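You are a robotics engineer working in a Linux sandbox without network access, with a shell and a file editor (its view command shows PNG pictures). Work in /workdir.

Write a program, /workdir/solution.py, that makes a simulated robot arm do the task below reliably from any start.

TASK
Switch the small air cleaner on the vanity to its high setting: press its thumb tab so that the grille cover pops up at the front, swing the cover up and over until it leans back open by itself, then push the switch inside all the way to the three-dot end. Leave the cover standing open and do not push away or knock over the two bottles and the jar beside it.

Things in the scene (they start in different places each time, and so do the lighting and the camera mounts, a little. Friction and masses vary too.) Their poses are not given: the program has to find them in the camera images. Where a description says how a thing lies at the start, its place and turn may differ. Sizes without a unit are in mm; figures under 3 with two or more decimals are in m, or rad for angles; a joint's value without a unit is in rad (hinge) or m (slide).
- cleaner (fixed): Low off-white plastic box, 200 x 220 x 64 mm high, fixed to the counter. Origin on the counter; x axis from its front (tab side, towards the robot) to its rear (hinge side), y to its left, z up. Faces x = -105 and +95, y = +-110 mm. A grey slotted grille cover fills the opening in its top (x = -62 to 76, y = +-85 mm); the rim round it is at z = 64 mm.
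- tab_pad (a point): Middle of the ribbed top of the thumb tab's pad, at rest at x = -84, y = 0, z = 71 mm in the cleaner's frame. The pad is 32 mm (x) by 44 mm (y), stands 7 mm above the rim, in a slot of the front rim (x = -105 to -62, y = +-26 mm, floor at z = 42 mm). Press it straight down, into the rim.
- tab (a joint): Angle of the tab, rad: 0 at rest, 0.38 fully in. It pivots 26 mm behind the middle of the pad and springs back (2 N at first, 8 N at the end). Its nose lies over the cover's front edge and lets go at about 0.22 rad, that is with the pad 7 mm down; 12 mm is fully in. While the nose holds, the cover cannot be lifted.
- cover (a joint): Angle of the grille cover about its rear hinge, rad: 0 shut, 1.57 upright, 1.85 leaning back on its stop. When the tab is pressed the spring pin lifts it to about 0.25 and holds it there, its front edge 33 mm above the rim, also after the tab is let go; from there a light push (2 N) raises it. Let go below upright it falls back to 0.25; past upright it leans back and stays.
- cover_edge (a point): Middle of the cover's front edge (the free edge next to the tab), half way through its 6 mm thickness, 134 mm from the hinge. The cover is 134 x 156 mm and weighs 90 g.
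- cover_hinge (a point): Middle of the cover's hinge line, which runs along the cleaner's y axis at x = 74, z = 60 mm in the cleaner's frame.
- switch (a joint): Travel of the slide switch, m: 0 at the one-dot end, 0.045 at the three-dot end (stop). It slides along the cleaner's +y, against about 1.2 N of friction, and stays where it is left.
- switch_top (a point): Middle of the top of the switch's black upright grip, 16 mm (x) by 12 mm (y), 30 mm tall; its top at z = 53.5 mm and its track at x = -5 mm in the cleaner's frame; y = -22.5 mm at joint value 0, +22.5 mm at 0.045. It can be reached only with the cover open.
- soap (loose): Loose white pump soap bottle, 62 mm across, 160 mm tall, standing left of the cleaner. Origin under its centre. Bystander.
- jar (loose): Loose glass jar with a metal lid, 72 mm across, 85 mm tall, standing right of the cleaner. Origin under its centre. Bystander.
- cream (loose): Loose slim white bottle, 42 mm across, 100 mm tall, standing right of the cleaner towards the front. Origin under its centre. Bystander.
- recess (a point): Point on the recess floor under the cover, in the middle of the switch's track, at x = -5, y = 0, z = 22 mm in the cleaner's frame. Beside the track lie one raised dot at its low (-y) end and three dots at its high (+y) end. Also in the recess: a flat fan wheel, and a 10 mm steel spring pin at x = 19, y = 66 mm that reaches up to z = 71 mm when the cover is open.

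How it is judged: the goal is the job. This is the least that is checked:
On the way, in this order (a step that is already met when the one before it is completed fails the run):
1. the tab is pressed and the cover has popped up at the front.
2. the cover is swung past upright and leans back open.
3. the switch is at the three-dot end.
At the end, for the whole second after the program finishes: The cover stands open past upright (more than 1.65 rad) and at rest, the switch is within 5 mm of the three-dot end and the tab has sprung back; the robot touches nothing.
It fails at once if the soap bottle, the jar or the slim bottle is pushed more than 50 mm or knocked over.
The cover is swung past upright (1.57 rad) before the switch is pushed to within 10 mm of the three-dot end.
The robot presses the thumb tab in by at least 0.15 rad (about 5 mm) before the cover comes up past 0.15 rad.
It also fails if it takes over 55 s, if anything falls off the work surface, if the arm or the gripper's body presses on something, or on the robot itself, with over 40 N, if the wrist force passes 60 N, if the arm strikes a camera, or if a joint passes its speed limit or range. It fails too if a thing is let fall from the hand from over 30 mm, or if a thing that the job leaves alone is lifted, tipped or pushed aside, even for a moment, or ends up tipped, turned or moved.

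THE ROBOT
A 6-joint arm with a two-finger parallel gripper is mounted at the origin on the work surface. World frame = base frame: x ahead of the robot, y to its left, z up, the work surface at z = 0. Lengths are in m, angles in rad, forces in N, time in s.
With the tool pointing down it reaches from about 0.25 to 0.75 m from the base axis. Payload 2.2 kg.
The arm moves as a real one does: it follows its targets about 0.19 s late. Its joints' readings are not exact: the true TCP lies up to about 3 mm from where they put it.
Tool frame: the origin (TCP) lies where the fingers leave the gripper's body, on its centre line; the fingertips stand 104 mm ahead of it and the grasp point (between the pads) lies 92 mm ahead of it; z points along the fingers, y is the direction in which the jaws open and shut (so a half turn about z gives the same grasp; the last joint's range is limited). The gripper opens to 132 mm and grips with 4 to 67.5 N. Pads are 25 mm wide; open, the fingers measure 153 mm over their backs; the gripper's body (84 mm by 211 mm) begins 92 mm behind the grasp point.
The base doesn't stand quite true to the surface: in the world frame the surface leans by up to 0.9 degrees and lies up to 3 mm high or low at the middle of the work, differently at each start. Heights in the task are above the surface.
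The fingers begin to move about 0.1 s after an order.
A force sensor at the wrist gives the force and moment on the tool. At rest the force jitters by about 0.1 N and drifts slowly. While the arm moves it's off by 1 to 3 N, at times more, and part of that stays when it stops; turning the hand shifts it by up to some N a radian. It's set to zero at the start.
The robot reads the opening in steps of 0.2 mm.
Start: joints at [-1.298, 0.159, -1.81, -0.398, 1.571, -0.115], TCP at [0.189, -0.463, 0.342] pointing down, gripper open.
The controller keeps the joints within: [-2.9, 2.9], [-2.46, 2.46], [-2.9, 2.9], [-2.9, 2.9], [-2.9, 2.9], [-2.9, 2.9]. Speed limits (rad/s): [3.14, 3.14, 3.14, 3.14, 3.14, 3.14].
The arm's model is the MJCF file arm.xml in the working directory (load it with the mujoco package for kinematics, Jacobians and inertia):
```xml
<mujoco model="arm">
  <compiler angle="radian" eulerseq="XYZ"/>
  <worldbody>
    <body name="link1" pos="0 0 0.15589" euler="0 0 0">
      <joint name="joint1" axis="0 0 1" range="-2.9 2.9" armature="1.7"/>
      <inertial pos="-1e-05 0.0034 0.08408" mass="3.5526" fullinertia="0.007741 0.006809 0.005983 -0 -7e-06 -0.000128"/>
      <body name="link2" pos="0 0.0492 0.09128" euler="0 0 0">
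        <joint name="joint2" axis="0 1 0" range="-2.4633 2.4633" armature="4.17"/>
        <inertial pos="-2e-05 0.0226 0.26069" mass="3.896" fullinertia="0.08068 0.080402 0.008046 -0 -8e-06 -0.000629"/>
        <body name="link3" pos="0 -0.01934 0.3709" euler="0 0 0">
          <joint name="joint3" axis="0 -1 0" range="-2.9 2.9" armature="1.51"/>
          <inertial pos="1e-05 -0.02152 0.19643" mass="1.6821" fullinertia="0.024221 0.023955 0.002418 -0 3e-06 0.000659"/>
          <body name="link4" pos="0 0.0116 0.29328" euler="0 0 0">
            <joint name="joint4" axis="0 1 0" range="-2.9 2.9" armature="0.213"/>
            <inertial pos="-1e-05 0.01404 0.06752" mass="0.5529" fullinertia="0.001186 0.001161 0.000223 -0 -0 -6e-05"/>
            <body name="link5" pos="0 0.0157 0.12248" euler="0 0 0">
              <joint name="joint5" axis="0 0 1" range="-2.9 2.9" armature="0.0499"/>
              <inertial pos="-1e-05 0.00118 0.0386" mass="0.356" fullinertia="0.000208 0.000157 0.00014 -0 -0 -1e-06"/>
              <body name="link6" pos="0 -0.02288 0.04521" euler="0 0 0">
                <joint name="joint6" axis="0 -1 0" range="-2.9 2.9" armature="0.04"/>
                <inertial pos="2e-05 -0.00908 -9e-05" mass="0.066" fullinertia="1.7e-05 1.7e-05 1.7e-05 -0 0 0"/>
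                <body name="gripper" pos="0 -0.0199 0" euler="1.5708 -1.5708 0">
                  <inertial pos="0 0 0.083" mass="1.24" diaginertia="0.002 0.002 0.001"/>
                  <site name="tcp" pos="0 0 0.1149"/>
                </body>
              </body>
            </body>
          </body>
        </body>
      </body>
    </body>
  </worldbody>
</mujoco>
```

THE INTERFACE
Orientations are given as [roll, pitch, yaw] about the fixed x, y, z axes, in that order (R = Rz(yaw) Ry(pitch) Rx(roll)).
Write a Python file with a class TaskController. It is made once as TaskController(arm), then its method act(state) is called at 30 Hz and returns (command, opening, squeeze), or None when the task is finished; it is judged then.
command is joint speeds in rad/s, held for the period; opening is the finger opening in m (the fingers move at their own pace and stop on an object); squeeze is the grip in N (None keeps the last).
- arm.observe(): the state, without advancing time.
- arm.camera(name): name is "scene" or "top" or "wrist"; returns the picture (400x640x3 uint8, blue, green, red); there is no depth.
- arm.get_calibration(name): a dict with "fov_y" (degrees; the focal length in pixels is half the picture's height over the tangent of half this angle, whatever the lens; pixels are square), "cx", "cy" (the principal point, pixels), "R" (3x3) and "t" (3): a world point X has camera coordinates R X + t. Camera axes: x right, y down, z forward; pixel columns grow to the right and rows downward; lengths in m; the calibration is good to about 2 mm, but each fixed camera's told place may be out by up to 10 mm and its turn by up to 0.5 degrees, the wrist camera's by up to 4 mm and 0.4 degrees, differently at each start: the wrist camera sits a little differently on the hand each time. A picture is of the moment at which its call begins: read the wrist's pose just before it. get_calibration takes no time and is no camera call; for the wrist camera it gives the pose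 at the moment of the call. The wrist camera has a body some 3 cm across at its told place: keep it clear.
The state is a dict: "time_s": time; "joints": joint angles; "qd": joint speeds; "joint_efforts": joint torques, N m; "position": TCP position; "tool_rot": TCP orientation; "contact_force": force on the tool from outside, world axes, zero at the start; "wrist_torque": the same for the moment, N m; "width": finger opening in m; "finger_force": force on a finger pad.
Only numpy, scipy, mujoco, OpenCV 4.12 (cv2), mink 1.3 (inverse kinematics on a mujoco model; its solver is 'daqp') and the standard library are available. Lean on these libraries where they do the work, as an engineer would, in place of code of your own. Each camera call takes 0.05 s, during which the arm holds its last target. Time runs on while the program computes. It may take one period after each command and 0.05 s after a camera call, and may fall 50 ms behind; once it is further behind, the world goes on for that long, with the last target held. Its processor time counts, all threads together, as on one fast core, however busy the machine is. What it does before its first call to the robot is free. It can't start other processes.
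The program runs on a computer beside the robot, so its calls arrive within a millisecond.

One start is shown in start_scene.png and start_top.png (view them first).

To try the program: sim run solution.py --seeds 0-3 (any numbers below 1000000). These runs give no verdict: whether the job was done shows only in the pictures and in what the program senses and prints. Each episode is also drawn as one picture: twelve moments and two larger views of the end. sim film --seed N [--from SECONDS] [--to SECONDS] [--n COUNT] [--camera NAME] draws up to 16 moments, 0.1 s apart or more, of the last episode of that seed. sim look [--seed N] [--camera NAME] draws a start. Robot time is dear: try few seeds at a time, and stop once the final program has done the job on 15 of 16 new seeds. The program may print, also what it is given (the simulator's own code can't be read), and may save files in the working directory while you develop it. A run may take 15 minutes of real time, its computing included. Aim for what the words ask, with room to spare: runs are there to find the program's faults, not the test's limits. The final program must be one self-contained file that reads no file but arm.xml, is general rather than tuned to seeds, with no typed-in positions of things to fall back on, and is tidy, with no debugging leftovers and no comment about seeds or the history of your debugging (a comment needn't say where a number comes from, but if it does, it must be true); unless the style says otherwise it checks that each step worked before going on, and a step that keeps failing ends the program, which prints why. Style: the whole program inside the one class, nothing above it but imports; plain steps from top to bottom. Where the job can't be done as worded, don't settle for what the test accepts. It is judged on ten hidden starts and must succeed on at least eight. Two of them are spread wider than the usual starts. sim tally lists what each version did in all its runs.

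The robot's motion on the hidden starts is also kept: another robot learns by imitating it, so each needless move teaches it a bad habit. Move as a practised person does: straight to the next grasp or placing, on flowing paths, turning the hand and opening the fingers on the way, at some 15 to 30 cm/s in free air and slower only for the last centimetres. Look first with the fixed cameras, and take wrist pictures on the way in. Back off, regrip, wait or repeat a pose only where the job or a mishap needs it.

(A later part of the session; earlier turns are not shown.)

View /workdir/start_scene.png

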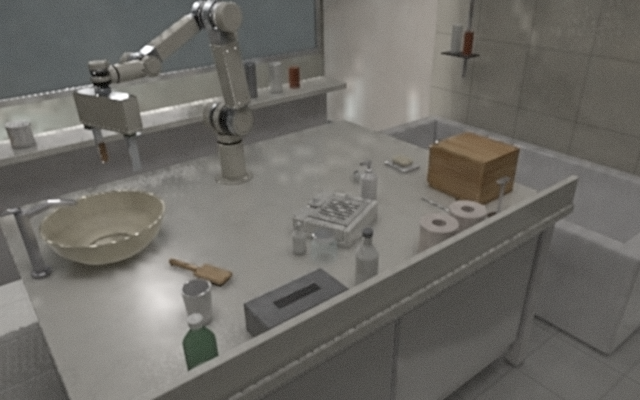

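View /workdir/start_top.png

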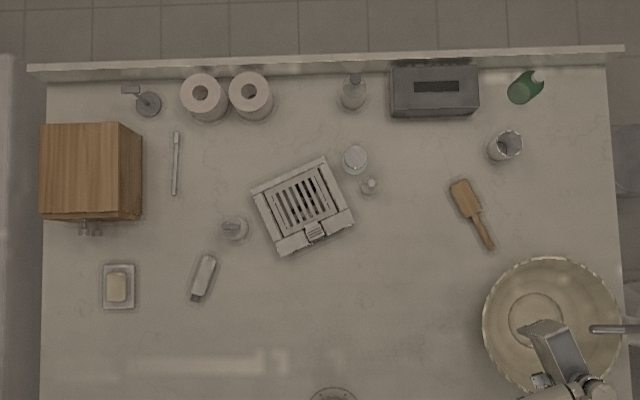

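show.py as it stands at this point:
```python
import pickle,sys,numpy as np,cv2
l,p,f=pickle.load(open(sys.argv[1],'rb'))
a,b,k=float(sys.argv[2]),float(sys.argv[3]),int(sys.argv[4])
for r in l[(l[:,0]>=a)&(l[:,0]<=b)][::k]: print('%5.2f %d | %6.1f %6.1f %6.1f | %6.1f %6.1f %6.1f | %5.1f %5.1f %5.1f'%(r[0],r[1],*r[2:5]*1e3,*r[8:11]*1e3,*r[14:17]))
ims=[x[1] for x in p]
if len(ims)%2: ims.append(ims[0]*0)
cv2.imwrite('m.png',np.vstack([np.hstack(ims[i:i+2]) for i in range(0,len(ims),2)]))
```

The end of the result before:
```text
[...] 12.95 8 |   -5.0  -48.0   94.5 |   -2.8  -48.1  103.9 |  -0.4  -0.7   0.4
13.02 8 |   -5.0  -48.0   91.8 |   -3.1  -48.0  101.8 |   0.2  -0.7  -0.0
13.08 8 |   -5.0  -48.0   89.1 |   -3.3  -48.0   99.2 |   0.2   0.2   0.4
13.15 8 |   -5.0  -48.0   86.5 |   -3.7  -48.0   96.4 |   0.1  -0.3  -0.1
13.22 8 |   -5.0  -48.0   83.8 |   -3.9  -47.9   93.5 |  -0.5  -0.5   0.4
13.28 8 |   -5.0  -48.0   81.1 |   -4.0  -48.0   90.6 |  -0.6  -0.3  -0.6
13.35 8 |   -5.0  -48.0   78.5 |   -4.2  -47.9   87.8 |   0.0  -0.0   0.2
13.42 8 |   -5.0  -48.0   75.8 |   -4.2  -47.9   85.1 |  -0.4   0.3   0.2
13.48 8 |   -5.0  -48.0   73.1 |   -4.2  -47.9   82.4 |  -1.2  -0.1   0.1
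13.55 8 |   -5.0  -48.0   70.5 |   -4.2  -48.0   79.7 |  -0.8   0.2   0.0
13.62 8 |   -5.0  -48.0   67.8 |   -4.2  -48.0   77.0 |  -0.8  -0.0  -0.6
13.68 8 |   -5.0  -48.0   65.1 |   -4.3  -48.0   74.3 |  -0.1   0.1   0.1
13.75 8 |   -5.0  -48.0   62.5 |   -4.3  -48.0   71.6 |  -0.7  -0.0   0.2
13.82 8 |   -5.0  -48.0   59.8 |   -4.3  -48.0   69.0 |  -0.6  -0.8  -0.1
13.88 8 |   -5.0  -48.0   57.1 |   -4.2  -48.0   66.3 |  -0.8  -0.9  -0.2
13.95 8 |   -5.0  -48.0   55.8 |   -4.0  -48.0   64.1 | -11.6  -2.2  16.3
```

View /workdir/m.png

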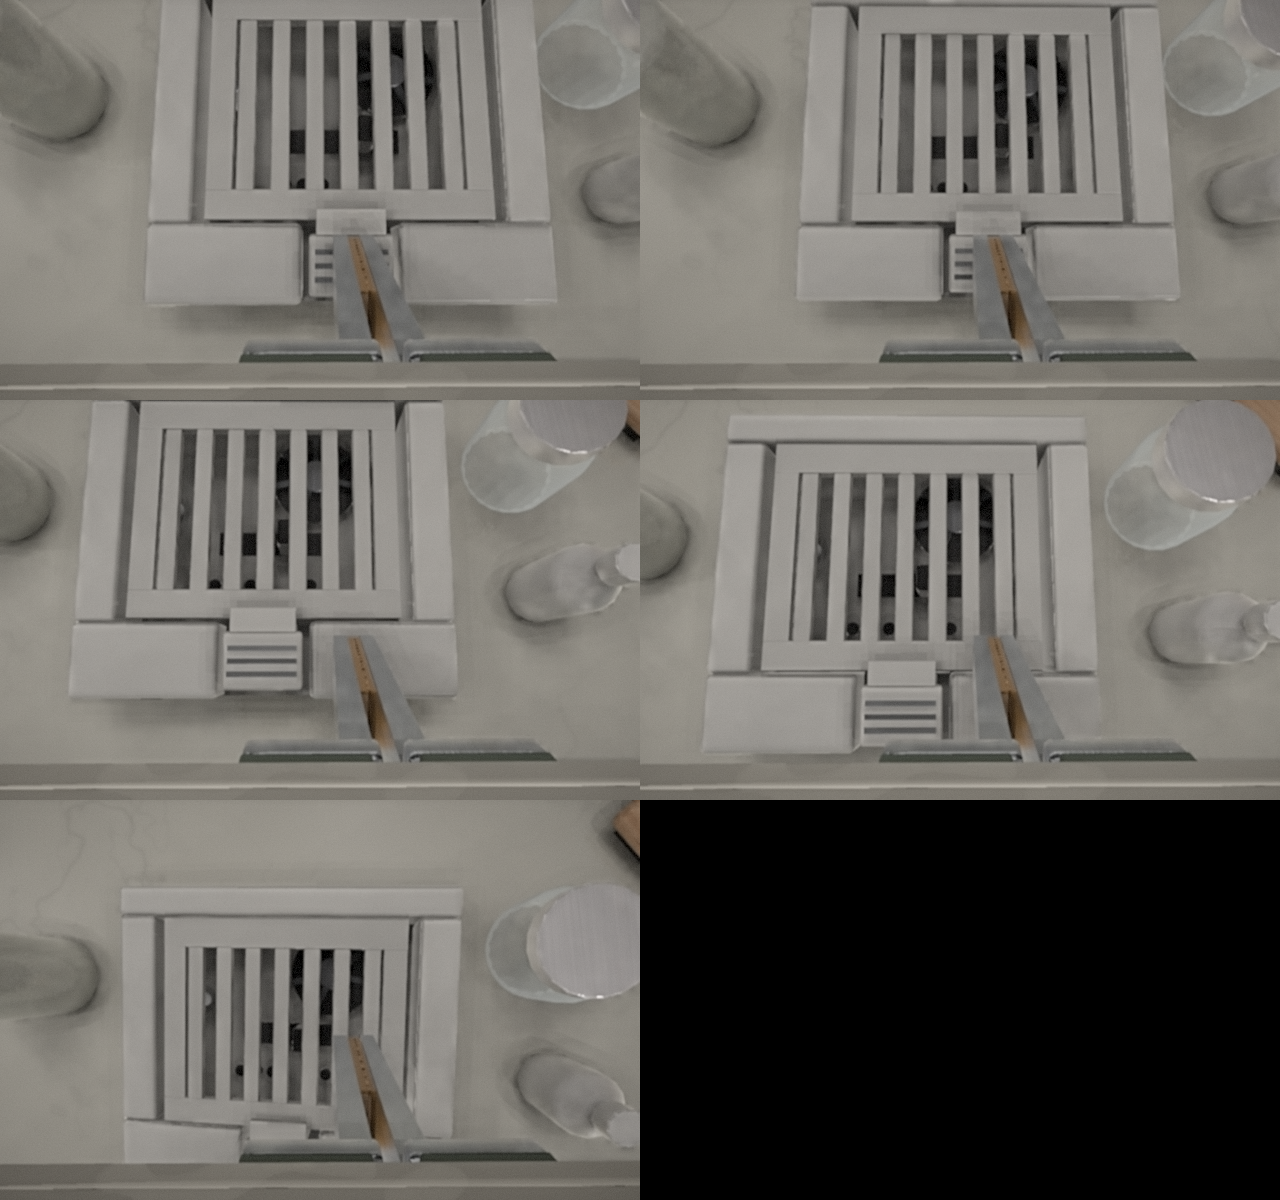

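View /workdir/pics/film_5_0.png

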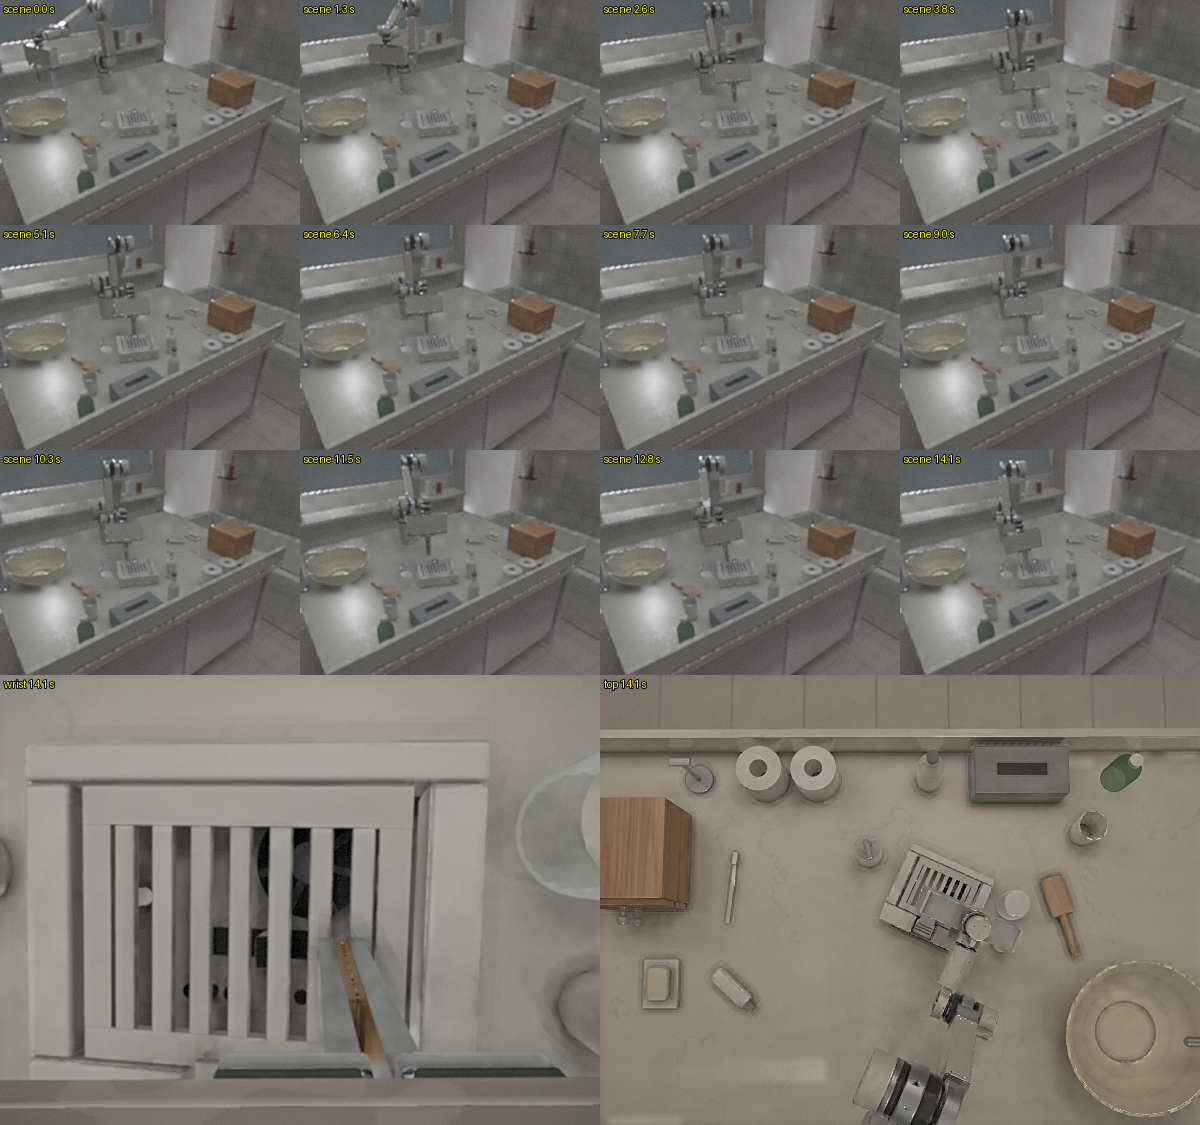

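```bash
cd /workdir; cat > lag.py <<'E'
import pickle,numpy as np
from scipy.optimize import least_squares
from scipy.signal import lfilter
D=[]
for i in (0,1):
    l,p,f=pickle.load(open(f'd/p1_{i}.pkl','rb'))
    t=np.array([s['time_s'] for s,q in l]);q=np.array([s['joints'] for s,_ in l]);g=np.array([x for _,x in l])
    T=np.arange(0,t[-1],.002)
    tt=np.ravel(np.c_[t[1:]-1/30-1e-5,t[1:]]);gg=np.stack([np.r_[q[:1],g[:-2]],g[:-1]],1).reshape(-1,6)
    D.append((t,q,T,tt,gg))
for j in range(6):
    def res(x):
        r=[]
        for t,q,T,tt,gg in D:
            u=np.interp(T-x[0],tt,gg[:,j]);u0=u[0];a=np.exp(-.002/x[1])
            y=lfilter([1-a],[1,-a],u-u0)+u0
            v=np.gradient(y,.002)
            r.append(np.interp(t,T,y-x[2]*np.tanh(v/.01))-q[:,j])
        return np.concatenate(r)
    s=least_squares(res,[.1,.09,0],diff_step=1e-2,x_scale=[.1,.1,.001]);print(j,s.x.round(4),s.x[:2].sum().round(3),np.std(s.fun).round(5))
E
python lag.py; for s in $(seq 20 43); do sim look --seed $s --camera wrist; done | tail -1
python -c "
import cv2,numpy as np
ims=[cv2.imread(f'pics/look_{i}.png') for i in range(20,44)]
c=[cv2.resize(np.hstack([i[220:280,180:240],i[220:280,465:525]]),None,fx=3,fy=3,interpolation=cv2.INTER_CUBIC) for i in ims]
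cv2.imwrite('m.png',np.vstack([np.hstack(c[i:i+4]) for i in range(0,24,4)]))"
```

View /workdir/m.png

```text
0 [0.0773 0.0995 0.0018] 0.177 0.00205
1 [0.0807 0.1192 0.0018] 0.2 0.00394
2 [0.0742 0.1139 0.0012] 0.188 0.00184
3 [0.0618 0.1213 0.0017] 0.183 0.00215
4 [0.0566 0.1226 0.0019] 0.179 0.00054
5 [0.0538 0.1197 0.0023] 0.173 0.00124
picture: /workdir/pics/look_43.png
```

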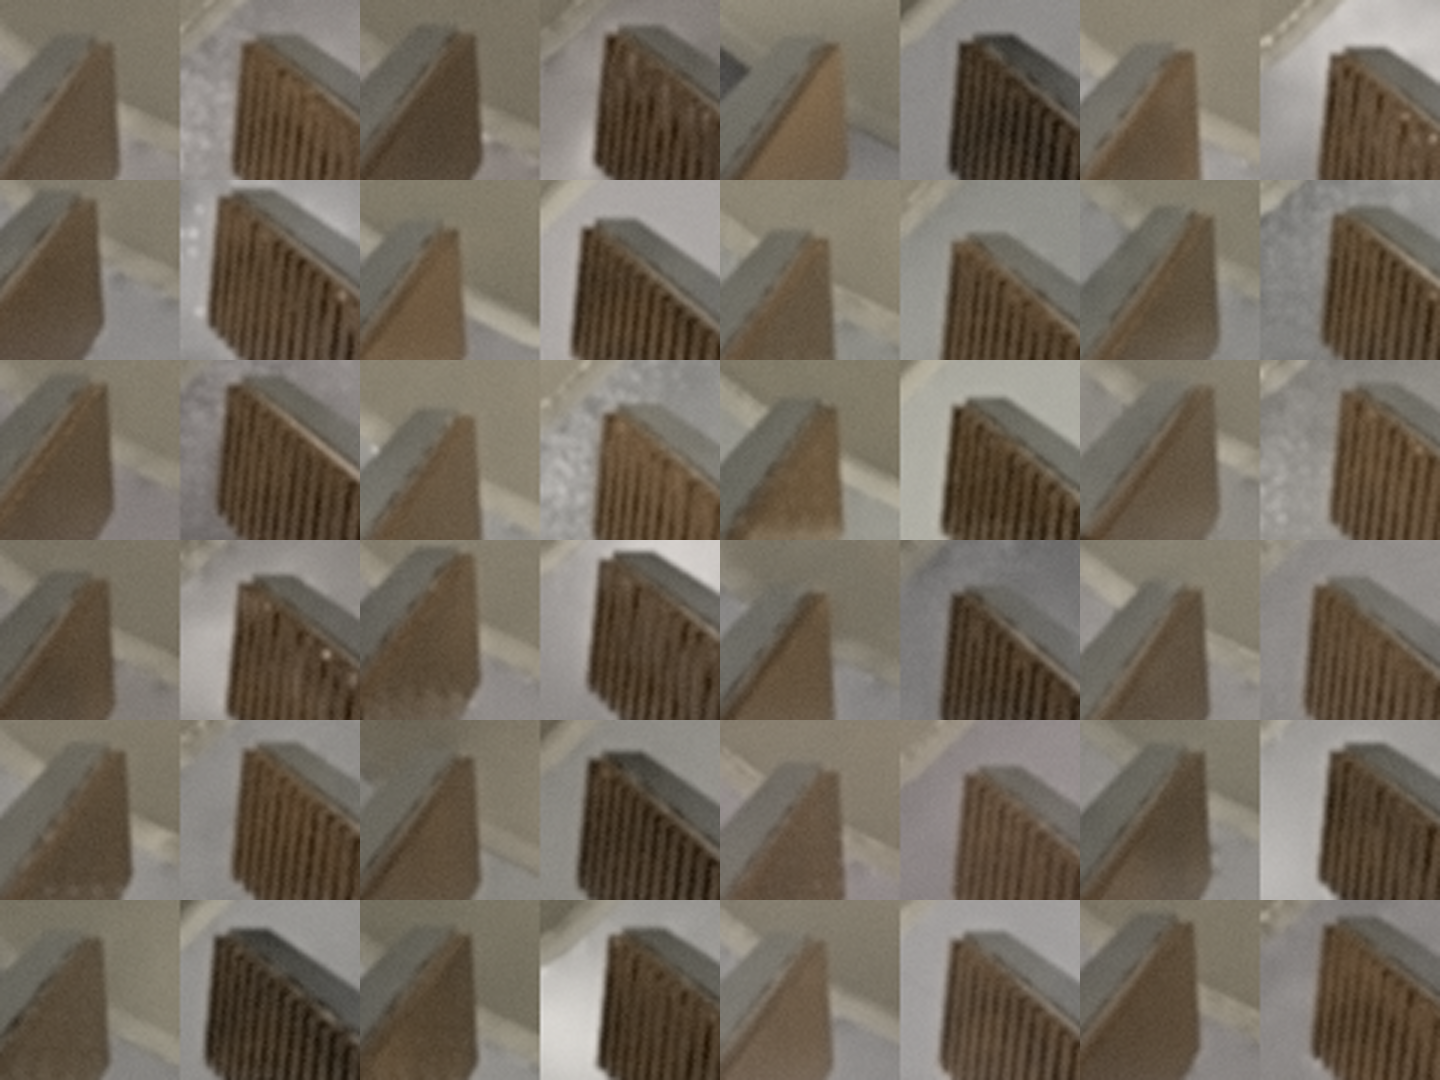

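```bash
cd /workdir; cat > extra.py <<'E'

    def mount_error(self, cal, image, state):
        turn = Rotation.from_euler("xyz", state["tool_rot"]).as_matrix()
        point = cal["R"] @ (state["position"] + turn @ [0.0115, 0, 0.104]) + cal["t"]
        f = image.shape[0] / 2 / np.tan(np.radians(cal["fov_y"]) / 2)
        expected = point[:2] / point[2] * f + [cal["cx"], cal["cy"]]
        left, top = np.rint(expected - 20).astype(int)
        patch = np.float32(image[top:top + 50, left:left + 40])
        orange = (patch[..., 2] - patch[..., 0]) / (patch[..., 2] + patch[..., 0] + 10)
        mask = orange > (np.median(orange) + np.percentile(orange, 97)) / 2
        row = np.argmax(mask.sum(axis=1) >= 6)
        col = np.nonzero(mask[row:row + 3])[1].mean()
        return np.r_[([left + col, top + row - 0.5] - expected) * point[2] / f, 0]

    def cover_angle(self, photo):
        angles, scores = np.arange(0, 0.41, 0.02), []
        axes = self.axes(self.frame)
        for angle in angles:
            plane = axes @ Rotation.from_euler("y", angle).as_matrix()
            origin = self.frame[:3] + axes @ self.HINGE + plane @ [-0.074, 0, 0.004]
            view = self.lines(self.rectify(photo, origin, plane, 0.0015, 49), 0.0015)
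            scores.append(cv2.matchTemplate(view, self.grille_pattern, cv2.TM_CCOEFF_NORMED).max())
        return angles[np.argmax(scores)], max(scores), np.round(scores,2)
E
{ cat base.py motion.py extra.py; cat <<'E'

    def act(s,st):
        import pickle
        s.state=st; r=next(s.steps,None)
        s.log.append(np.r_[st['time_s'],s.ph,s.pose,s.pose_of_hand(),s.axes(s.frame).T@st['contact_force'],st['joints']])
        if r is None: pickle.dump((np.array(s.log),s.pics,s.frame),open('d/p3_%d.pkl'%(s.frame[0]*1000),'wb'))
        return r
    def go(s,*legs,lim=99):
        s.ph+=1
        for p in s.path(*legs):
            if np.linalg.norm(s.state['contact_force'])>lim: print('guard',s.ph); return True
            yield s.command(p)
    def wait(s,n):
        for _ in range(n): yield s.command(s.pose)
    def wp(s):
        c,i=s.photo('wrist'); c['t']=c['t']+s.off; s.pics.append((c,i)); return c,i
    def run(s):
        s.log=[];s.pics=[];s.ph=0
        s.frame,sc=s.find_cleaner(); s.best_frame=s.frame.copy(); s.joints.update(s.state['joints']); s.pose=s.pose_of_hand()
        T=np.radians(22)
        yield from s.go(([-.1,0,.17,.25,0,0],.3),([-.07,0,.12,T,0,0],.2))
        st=s.arm.observe();c,i=s.photo('wrist');s.off=s.mount_error(c,i,st);c['t']=c['t']+s.off;print(s.off)
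        s.best_frame,sc,_=s.refine_cleaner((c,i),s.frame);print(s.best_frame,sc)
        yield from s.wait(10)
        yield from s.go(([-.0687,0,.082,T,0,0],.1),([-.0925,0,.0557,T,0,0],.012),lim=11)
        print('stop',s.pose_of_hand()); z=s.pose_of_hand()[2]
        yield from s.go(([-.084,0,.084,T,0,0],.08))
        a=s.cover_angle(s.wp());print(a)
        if a[0]<.15: return
        z=.0705
        yield from s.go(([-.082,-.036,.081,T,0,0],.1),([-.078,-.046,z+.001,T,0,0],.04))
        yield from s.wait(6)
        print(s.cover_angle(s.wp()))
        legs=[([-.0656,-.046,z+.001,T,0,0],.03)]
        for a,r,v in zip([.25,.4,.6,.85,1.1,1.4,1.7],[.126,.123,.119,.116,.116,.116,.116],[.03,.06,.12,.15,.15,.15,.12]):
            t=np.interp(a,[.6,1.7],[T,.17])
            legs.append(([.074-r*np.cos(a)-.0125*np.cos(t),-.046,.06+r*np.sin(a)-.0125*np.sin(t),t,0,0],v))
        if (yield from s.go(*legs,lim=12)):
            yield from s.go((s.pose-[.015,0,0,0,0,0],.05)); return
        yield from s.go(([.02,-.048,.15,.17,.07,0],.2),([-.005,-.048,.10,.17,.14,0],.2))
        a=s.cover_angle(s.wp());print(a)
        if a[1]>.5: return
        if (yield from s.go(([-.005,-.048,.040,.17,.14,0],.04),lim=8)): return
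        yield from s.go(([-.005,-.002,.040,.17,.14,0],.05),([-.005,.016,.040,.17,.14,0],.012),lim=5)
        print('stop',s.pose_of_hand())
        yield from s.go(([-.005,-.004,.05,.17,.14,0],.05),([-.005,-.008,.11,.17,.14,0],.15))
        s.wp()
        yield from s.wait(8)
        s.wp()
E
} > probe3.py; sim run probe3.py --seeds 0; python show.py d/p3_*.pkl 3.5 20 2
```

View /workdir/m.png

```text
seed 0: ran (6.52 s)
  peaks (forces smoothed over 0.04 s; joint_speed as a share of its limit): {'wrist_N': 12.33, 'joint_speed': 0.46}
  printed:
    [0.0016869  0.00321741 0.        ]
    [ 0.56733651 -0.0971181   0.00456892 -0.42297101] 0.9110963279969775
    guard 2
    stop [-7.23894725e-02 -1.41169475e-04  7.22736342e-02  3.90469882e-01
      1.66283745e-03 -3.62391492e-04]
    (np.float64(0.0), np.float32(0.89153266), array([0.89, 0.88, 0.86, 0.83, 0.79, 0.74, 0.69, 0.64, 0.58, 0.53, 0.48,
           0.43, 0.38, 0.33, 0.29, 0.25, 0.22, 0.19, 0.16, 0.13, 0.11],
          dtype=float32))
seed 0 drawn, picture: /workdir/pics/film_6_0.png
1 run
 3.50 2 |  -68.7    0.0   81.7 |  -68.4    1.5   95.8 |   0.0   0.3  -1.1
 3.57 2 |  -68.7    0.0   80.9 |  -68.6    1.5   90.1 |   0.1  -1.1  -0.8
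 3.63 2 |  -68.8    0.0   80.1 |  -68.8    1.4   86.1 |  -0.8  -0.6  -1.7
 3.70 2 |  -69.0    0.0   79.3 |  -68.7    1.4   83.7 |  -0.4  -0.4  -0.3
 3.77 2 |  -69.2    0.0   78.5 |  -68.6    1.5   82.5 |  -0.3  -0.3  -0.2
 3.83 2 |  -69.4    0.0   77.8 |  -68.6    1.4   81.5 |  -0.1  -0.3  -0.1
 3.90 2 |  -69.7    0.0   77.0 |  -68.7    1.5   80.6 |  -0.2  -0.4  -0.6
 3.97 2 |  -70.0    0.0   76.3 |  -68.8    1.4   79.8 |  -0.5  -0.3  -0.4
 4.03 2 |  -70.3    0.0   75.5 |  -69.0    1.4   78.9 |  -0.8  -0.1   0.1
 4.10 2 |  -70.7    0.0   74.8 |  -69.3    1.3   78.1 |  -0.2  -0.3  -0.2
 4.17 2 |  -71.1    0.0   74.1 |  -69.5    1.0   77.3 |  -0.3  -0.7  -0.2
 4.23 2 |  -71.5    0.0   73.4 |  -69.7    0.6   76.5 |  -0.2  -0.5  -0.1
 4.30 2 |  -71.9    0.0   72.8 |  -70.0    0.3   75.8 |  -0.2  -0.3  -0.0
 4.37 2 |  -72.4    0.0   72.1 |  -70.4    0.2   75.0 |  -0.6  -0.2  -0.5
 4.43 2 |  -72.9    0.0   71.5 |  -70.8    0.1   74.3 |  -0.7  -0.2  -0.3
 4.50 2 |  -73.3    0.0   70.8 |  -71.1   -0.0   73.7 |   0.1  -0.0   0.0
 4.57 2 |  -73.9    0.0   70.2 |  -71.1   -0.0   73.6 |  -0.4   0.1   2.7
 4.63 2 |  -74.4    0.0   69.6 |  -71.3   -0.1   73.3 |  -1.8   0.5   5.0
 4.70 2 |  -74.9    0.0   69.0 |  -71.8   -0.1   72.8 |  -3.8   0.8   7.4
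 4.77 2 |  -75.5    0.0   68.5 |  -72.2   -0.1   72.5 |  -5.1   1.3   8.9
 4.83 3 |  -76.2    0.0   69.8 |  -72.6   -0.2   72.1 |  -6.1   2.5  10.2
 4.90 3 |  -78.4    0.0   73.8 |  -73.1   -0.2   71.7 |  -5.3   3.5   9.6
 4.97 3 |  -81.0    0.0   78.5 |  -74.0   -0.4   71.1 |  -0.7   4.8   4.8
 5.03 3 |  -83.2    0.0   82.5 |  -75.3   -1.2   71.0 |   1.6   0.1   0.7
 5.10 3 |  -84.0    0.0   84.0 |  -77.9   -2.0   72.6 |  -0.3  -0.3  -0.8
 5.17 3 |  -84.0    0.0   84.0 |  -80.1   -2.5   76.0 |  -0.5  -1.6  -1.2
```

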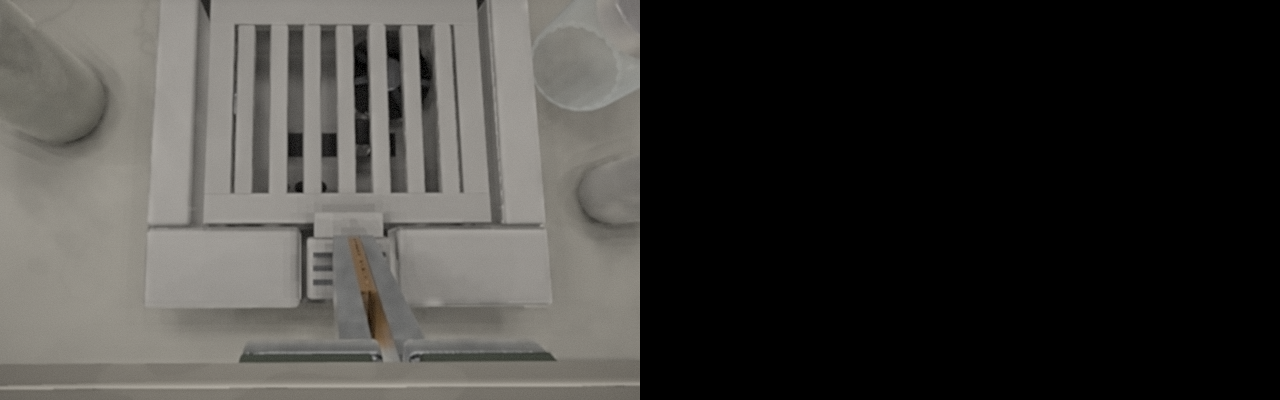

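```bash
cd /workdir; python - <<'E'
s=open('probe3.py').read()
s=s.replace("s.go(([-.0687,0,.082,T,0,0],.1),([-.0925,0,.0557,T,0,0],.012),lim=11)","s.go(([-.065,0,.0867,T,0,0],.1),([-.069,0,.0827,T,0,0],.03),([-.097,0,.0547,T,0,0],.015),lim=14)")
open('probe3.py','w').write(s)
E
sim run probe3.py --seeds 0; python show.py d/p3_*.pkl 4 20 2
```

View /workdir/m.png

```text
seed 0: ran (11.1 s)
  peaks (forces smoothed over 0.04 s; joint_speed as a share of its limit): {'wrist_N': 12.25, 'joint_speed': 0.46}
  printed:
    [0.0016869  0.00321741 0.        ]
    [ 0.56733651 -0.0971181   0.00456892 -0.42297101] 0.9110963279969775
    stop [-9.44732171e-02  1.56305346e-04  5.73051083e-02  3.86963909e-01
      6.17205110e-04 -3.73458976e-04]
    (np.float64(0.24), np.float32(0.80896354), array([0.41, 0.44, 0.47, 0.5 , 0.54, 0.57, 0.61, 0.65, 0.68, 0.71, 0.76,
           0.79, 0.81, 0.8 , 0.77, 0.72, 0.67, 0.61, 0.56, 0.51, 0.46],
          dtype=float32))
    (np.float64(0.26), np.float32(0.8404761), array([0.43, 0.47, 0.5 , 0.54, 0.58, 0.62, 0.66, 0.71, 0.75, 0.79, 0.82,
           0.84, 0.83, 0.84, 0.83, 0.78, 0.72, 0.67, 0.6 , 0.54, 0.48],
          dtype=float32))
    guard 5
seed 0 drawn, picture: /workdir/pics/film_7_0.png
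1 run
 4.00 2 |  -73.2    0.0   78.5 |  -70.3    0.4   81.8 |  -0.9  -0.2  -0.3
 4.07 2 |  -73.9    0.0   77.8 |  -70.9    0.2   81.1 |  -0.4  -0.2   0.4
 4.13 2 |  -74.6    0.0   77.1 |  -71.6    0.0   80.3 |   0.1  -1.0  -0.2
 4.20 2 |  -75.3    0.0   76.4 |  -72.3   -0.2   79.5 |  -0.0  -0.3   0.1
 4.27 2 |  -76.0    0.0   75.7 |  -73.0   -0.4   78.7 |  -0.0  -0.4  -0.1
 4.33 2 |  -76.7    0.0   75.0 |  -73.6   -0.5   78.0 |  -0.5  -0.3  -0.3
 4.40 2 |  -77.4    0.0   74.3 |  -74.3   -0.7   77.3 |  -0.8  -0.2  -0.2
 4.47 2 |  -78.1    0.0   73.6 |  -74.9   -0.9   76.6 |  -0.5   0.1  -0.6
 4.53 2 |  -78.8    0.0   72.9 |  -75.6   -1.1   75.9 |  -0.3   0.2  -0.5
 4.60 2 |  -79.5    0.0   72.2 |  -76.2   -1.3   75.1 |  -0.2   0.1  -0.2
 4.67 2 |  -80.2    0.0   71.5 |  -76.9   -1.5   74.4 |  -0.2  -0.7  -0.5
 4.73 2 |  -80.9    0.0   70.8 |  -77.5   -1.7   73.7 |   0.1  -0.3   0.0
 4.80 2 |  -81.7    0.0   70.0 |  -77.7   -1.7   73.5 |   0.8   0.0   1.1
 4.87 2 |  -82.4    0.0   69.3 |  -78.4   -1.6   73.0 |   1.2  -0.7   1.3
 4.93 2 |  -83.1    0.0   68.6 |  -79.3   -1.4   72.1 |   1.0  -0.7   1.6
 5.00 2 |  -83.8    0.0   67.9 |  -80.2   -1.1   71.3 |   1.2  -1.7   1.7
 5.07 2 |  -84.5    0.0   67.2 |  -81.0   -0.9   70.5 |   1.1  -2.0   1.4
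 5.13 2 |  -85.2    0.0   66.5 |  -81.9   -0.6   69.8 |   0.5  -2.2   1.5
 5.20 2 |  -85.9    0.0   65.8 |  -82.7   -0.3   69.0 |   1.2  -2.2   1.9
 5.27 2 |  -86.6    0.0   65.1 |  -83.4   -0.1   68.3 |   1.6  -1.9   2.3
 5.33 2 |  -87.3    0.0   64.4 |  -84.2    0.1   67.6 |   1.3  -1.4   2.2
 5.40 2 |  -88.0    0.0   63.7 |  -84.9    0.2   66.9 |   0.9  -0.9   1.9
 5.47 2 |  -88.7    0.0   63.0 |  -85.7    0.3   66.1 |   1.2  -1.0   2.5
 5.53 2 |  -89.4    0.0   62.3 |  -86.4    0.4   65.4 |   1.6  -0.8   2.7
 5.60 2 |  -90.1    0.0   61.6 |  -87.1    0.5   64.7 |   1.3  -0.7   2.8
 5.67 2 |  -90.8    0.0   60.9 |  -87.8    0.5   64.0 |   1.7  -0.3   3.2
 5.73 2 |  -91.6    0.0   60.1 |  -88.6    0.5   63.3 |   2.0  -0.2   3.5
 5.80 2 |  -92.3    0.0   59.4 |  -89.3    0.5   62.6 |   1.7   0.0   3.1
 5.87 2 |  -93.0    0.0   58.7 |  -90.0    0.4   61.8 |   1.7  -0.2   3.3
 5.93 2 |  -93.7    0.0   58.0 |  -90.7    0.4   61.1 |   1.8   0.4   3.6
 6.00 2 |  -94.4    0.0   57.3 |  -91.4    0.3   60.4 |   1.8   0.4   3.8
 6.07 2 |  -95.1    0.0   56.6 |  -92.1    0.3   59.7 |   1.3   0.3   3.7
 6.13 2 |  -95.8    0.0   55.9 |  -92.8    0.2   59.0 |   1.2  -0.2   3.6
 6.20 2 |  -96.5    0.0   55.2 |  -93.5    0.2   58.2 |   1.4  -0.1   3.9
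 6.27 2 |  -97.0    0.0   54.7 |  -94.3    0.2   57.5 |   1.2  -0.6   3.8
 6.33 3 |  -96.4    0.0   56.1 |  -94.5    0.2   57.3 |   2.4  -0.4   6.1
 6.40 3 |  -94.5    0.0   60.3 |  -94.6    0.1   57.3 |   3.0  -0.3   6.5
 6.47 3 |  -92.4    0.0   65.1 |  -94.6    0.1   57.2 |   2.5  -0.3   6.4
 6.53 3 |  -90.2    0.0   70.0 |  -95.4    0.0   57.0 |   1.7  -0.6   5.0
 6.60 3 |  -88.0    0.0   74.9 |  -97.0   -0.4   57.1 |   0.4  -0.5   2.0
 6.67 3 |  -85.9    0.0   79.8 |  -96.3   -0.3   60.4 |   1.6  -1.5   2.2
 6.73 3 |  -84.3    0.0   83.3 |  -94.6    0.1   64.7 |  -0.0  -2.7   2.2
 6.80 3 |  -84.0    0.0   84.0 |  -92.6    0.6   69.3 |   0.3  -1.4   1.1
 6.92 4 |  -84.0   -1.6   84.0 |  -89.8    1.5   75.8 |  -1.2  -0.4   0.4
 6.98 4 |  -84.0   -6.2   83.9 |  -88.3    2.0   78.7 |  -0.4   0.5   0.4
 7.05 4 |  -83.8  -12.9   83.7 |  -86.8    1.2   80.9 |  -0.1  -0.0   0.4
 7.12 4 |  -83.5  -19.5   83.3 |  -85.4   -1.4   82.3 |  -1.0   0.6   0.6
 7.18 4 |  -83.0  -26.1   82.6 |  -83.7   -6.0   83.0 |  -1.1   0.4   0.5
 7.25 4 |  -82.4  -32.4   81.7 |  -82.3  -11.7   83.4 |  -0.6   0.4  -0.9
 7.32 4 |  -82.0  -36.3   80.9 |  -81.7  -18.3   83.9 |  -0.1   0.5  -0.1
 7.38 4 |  -81.4  -38.6   79.8 |  -81.2  -24.7   84.2 |  -0.7  -0.3   0.1
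 7.45 4 |  -80.7  -40.6   78.2 |  -80.5  -30.2   84.9 |  -1.2   0.2   0.3
 7.52 4 |  -80.0  -42.3   76.3 |  -79.8  -34.3   84.6 |  -0.3  -0.4   0.1
 7.58 4 |  -79.2  -43.9   74.3 |  -79.4  -37.4   83.0 |   0.1  -0.1  -0.4
 7.65 4 |  -78.3  -45.4   72.3 |  -79.1  -39.8   80.7 |  -0.8  -0.8  -0.3
 7.72 4 |  -78.0  -46.0   71.5 |  -78.7  -41.8   78.3 |  -0.6   0.1  -0.3
 7.78 4 |  -78.0  -46.0   71.5 |  -78.5  -43.4   75.8 |  -0.3   0.3  -0.5
 7.85 4 |  -78.0  -46.0   71.5 |  -78.4  -44.7   73.8 |  -0.1  -0.1  -0.2
 7.92 4 |  -78.0  -46.0   71.5 |  -78.3  -45.4   72.7 |  -0.7   0.3   0.0
 8.03 5 |  -76.7  -46.0   71.5 |  -78.1  -45.8   72.1 |  -0.4  -0.4  -0.3
 8.10 5 |  -74.7  -46.0   71.5 |  -78.1  -45.8   71.9 |  -0.4   0.1   0.0
 8.17 5 |  -72.7  -46.0   71.5 |  -78.2  -46.0   71.7 |  -0.8  -0.3  -0.1
 8.23 5 |  -70.7  -46.0   71.5 |  -77.0  -46.0   72.2 |  -1.0  -0.1   0.2
 8.30 5 |  -68.7  -46.0   71.5 |  -74.7  -45.9   72.7 |  -0.0  -0.3  -0.0
 8.37 5 |  -66.7  -46.0   71.5 |  -72.5  -45.9   72.7 |  -0.4  -1.0  -0.3
 8.43 5 |  -64.7  -46.0   71.8 |  -70.4  -45.9   72.6 |  -0.7  -0.8  -0.1
 8.50 5 |  -63.6  -46.0   73.4 |  -68.3  -45.9   72.5 |  -0.4  -0.1  -0.2
 8.57 5 |  -62.9  -46.0   75.3 |  -66.5  -45.9   72.5 |   0.0  -0.2  -0.5
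 8.63 5 |  -62.3  -46.0   77.2 |  -65.3  -46.0   72.0 |   0.1  -0.8  -0.6
 8.70 5 |  -61.8  -46.0   79.2 |  -64.8  -46.0   71.3 |  -0.2  -0.5  -0.6
 8.77 5 |  -61.4  -46.0   81.1 |  -64.1  -46.1   72.4 |   0.3   0.1  -0.8
 8.83 5 |  -60.9  -46.0   83.0 |  -63.2  -46.1   74.8 |  -1.6  -0.4  -1.0
 8.90 5 |  -60.3  -46.0   85.0 |  -62.4  -46.1   77.4 |  -1.5  -1.1  -0.6
 8.97 5 |  -59.5  -46.0   86.9 |  -61.6  -46.1   80.1 |  -1.9  -1.8   0.4
 9.03 5 |  -57.9  -46.0   90.4 |  -60.8  -46.1   82.6 |  -1.8  -1.5   0.8
 9.10 5 |  -56.1  -46.0   93.9 |  -59.9  -46.1   84.9 |  -2.5  -1.3  -0.2
 9.17 5 |  -54.2  -46.0   97.5 |  -58.9  -46.1   87.5 |  -3.0  -1.3  -0.0
 9.23 5 |  -52.3  -46.0  101.0 |  -57.6  -46.2   90.5 |  -5.4  -1.7   0.7
 9.30 5 |  -50.0  -46.0  104.5 |  -56.1  -46.2   93.9 |  -7.3  -2.6   1.8
 9.37 5 |  -46.2  -46.0  110.0 |  -54.4  -46.3   97.2 |  -9.1  -2.4   3.3
 9.43 6 |  -47.8  -46.0  110.0 |  -52.7  -46.3  100.7 | -12.2  -2.4   5.6
 9.50 6 |  -51.1  -46.0  110.0 |  -50.0  -46.1  104.8 |  -3.8  -1.4   1.4
 9.57 6 |  -54.4  -46.0  110.0 |  -47.9  -45.9  108.7 |   0.7  -0.7   0.2
 9.63 6 |  -57.8  -46.0  110.0 |  -47.7  -45.7  110.9 |   0.3  -0.3  -0.3
 9.70 6 |  -60.7  -46.0  110.0 |  -48.0  -45.8  112.6 |   0.3   0.1  -0.0
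 9.77 6 |  -61.2  -46.0  110.0 |  -51.5  -46.1  111.7 |  -0.5   0.2  -0.0
```

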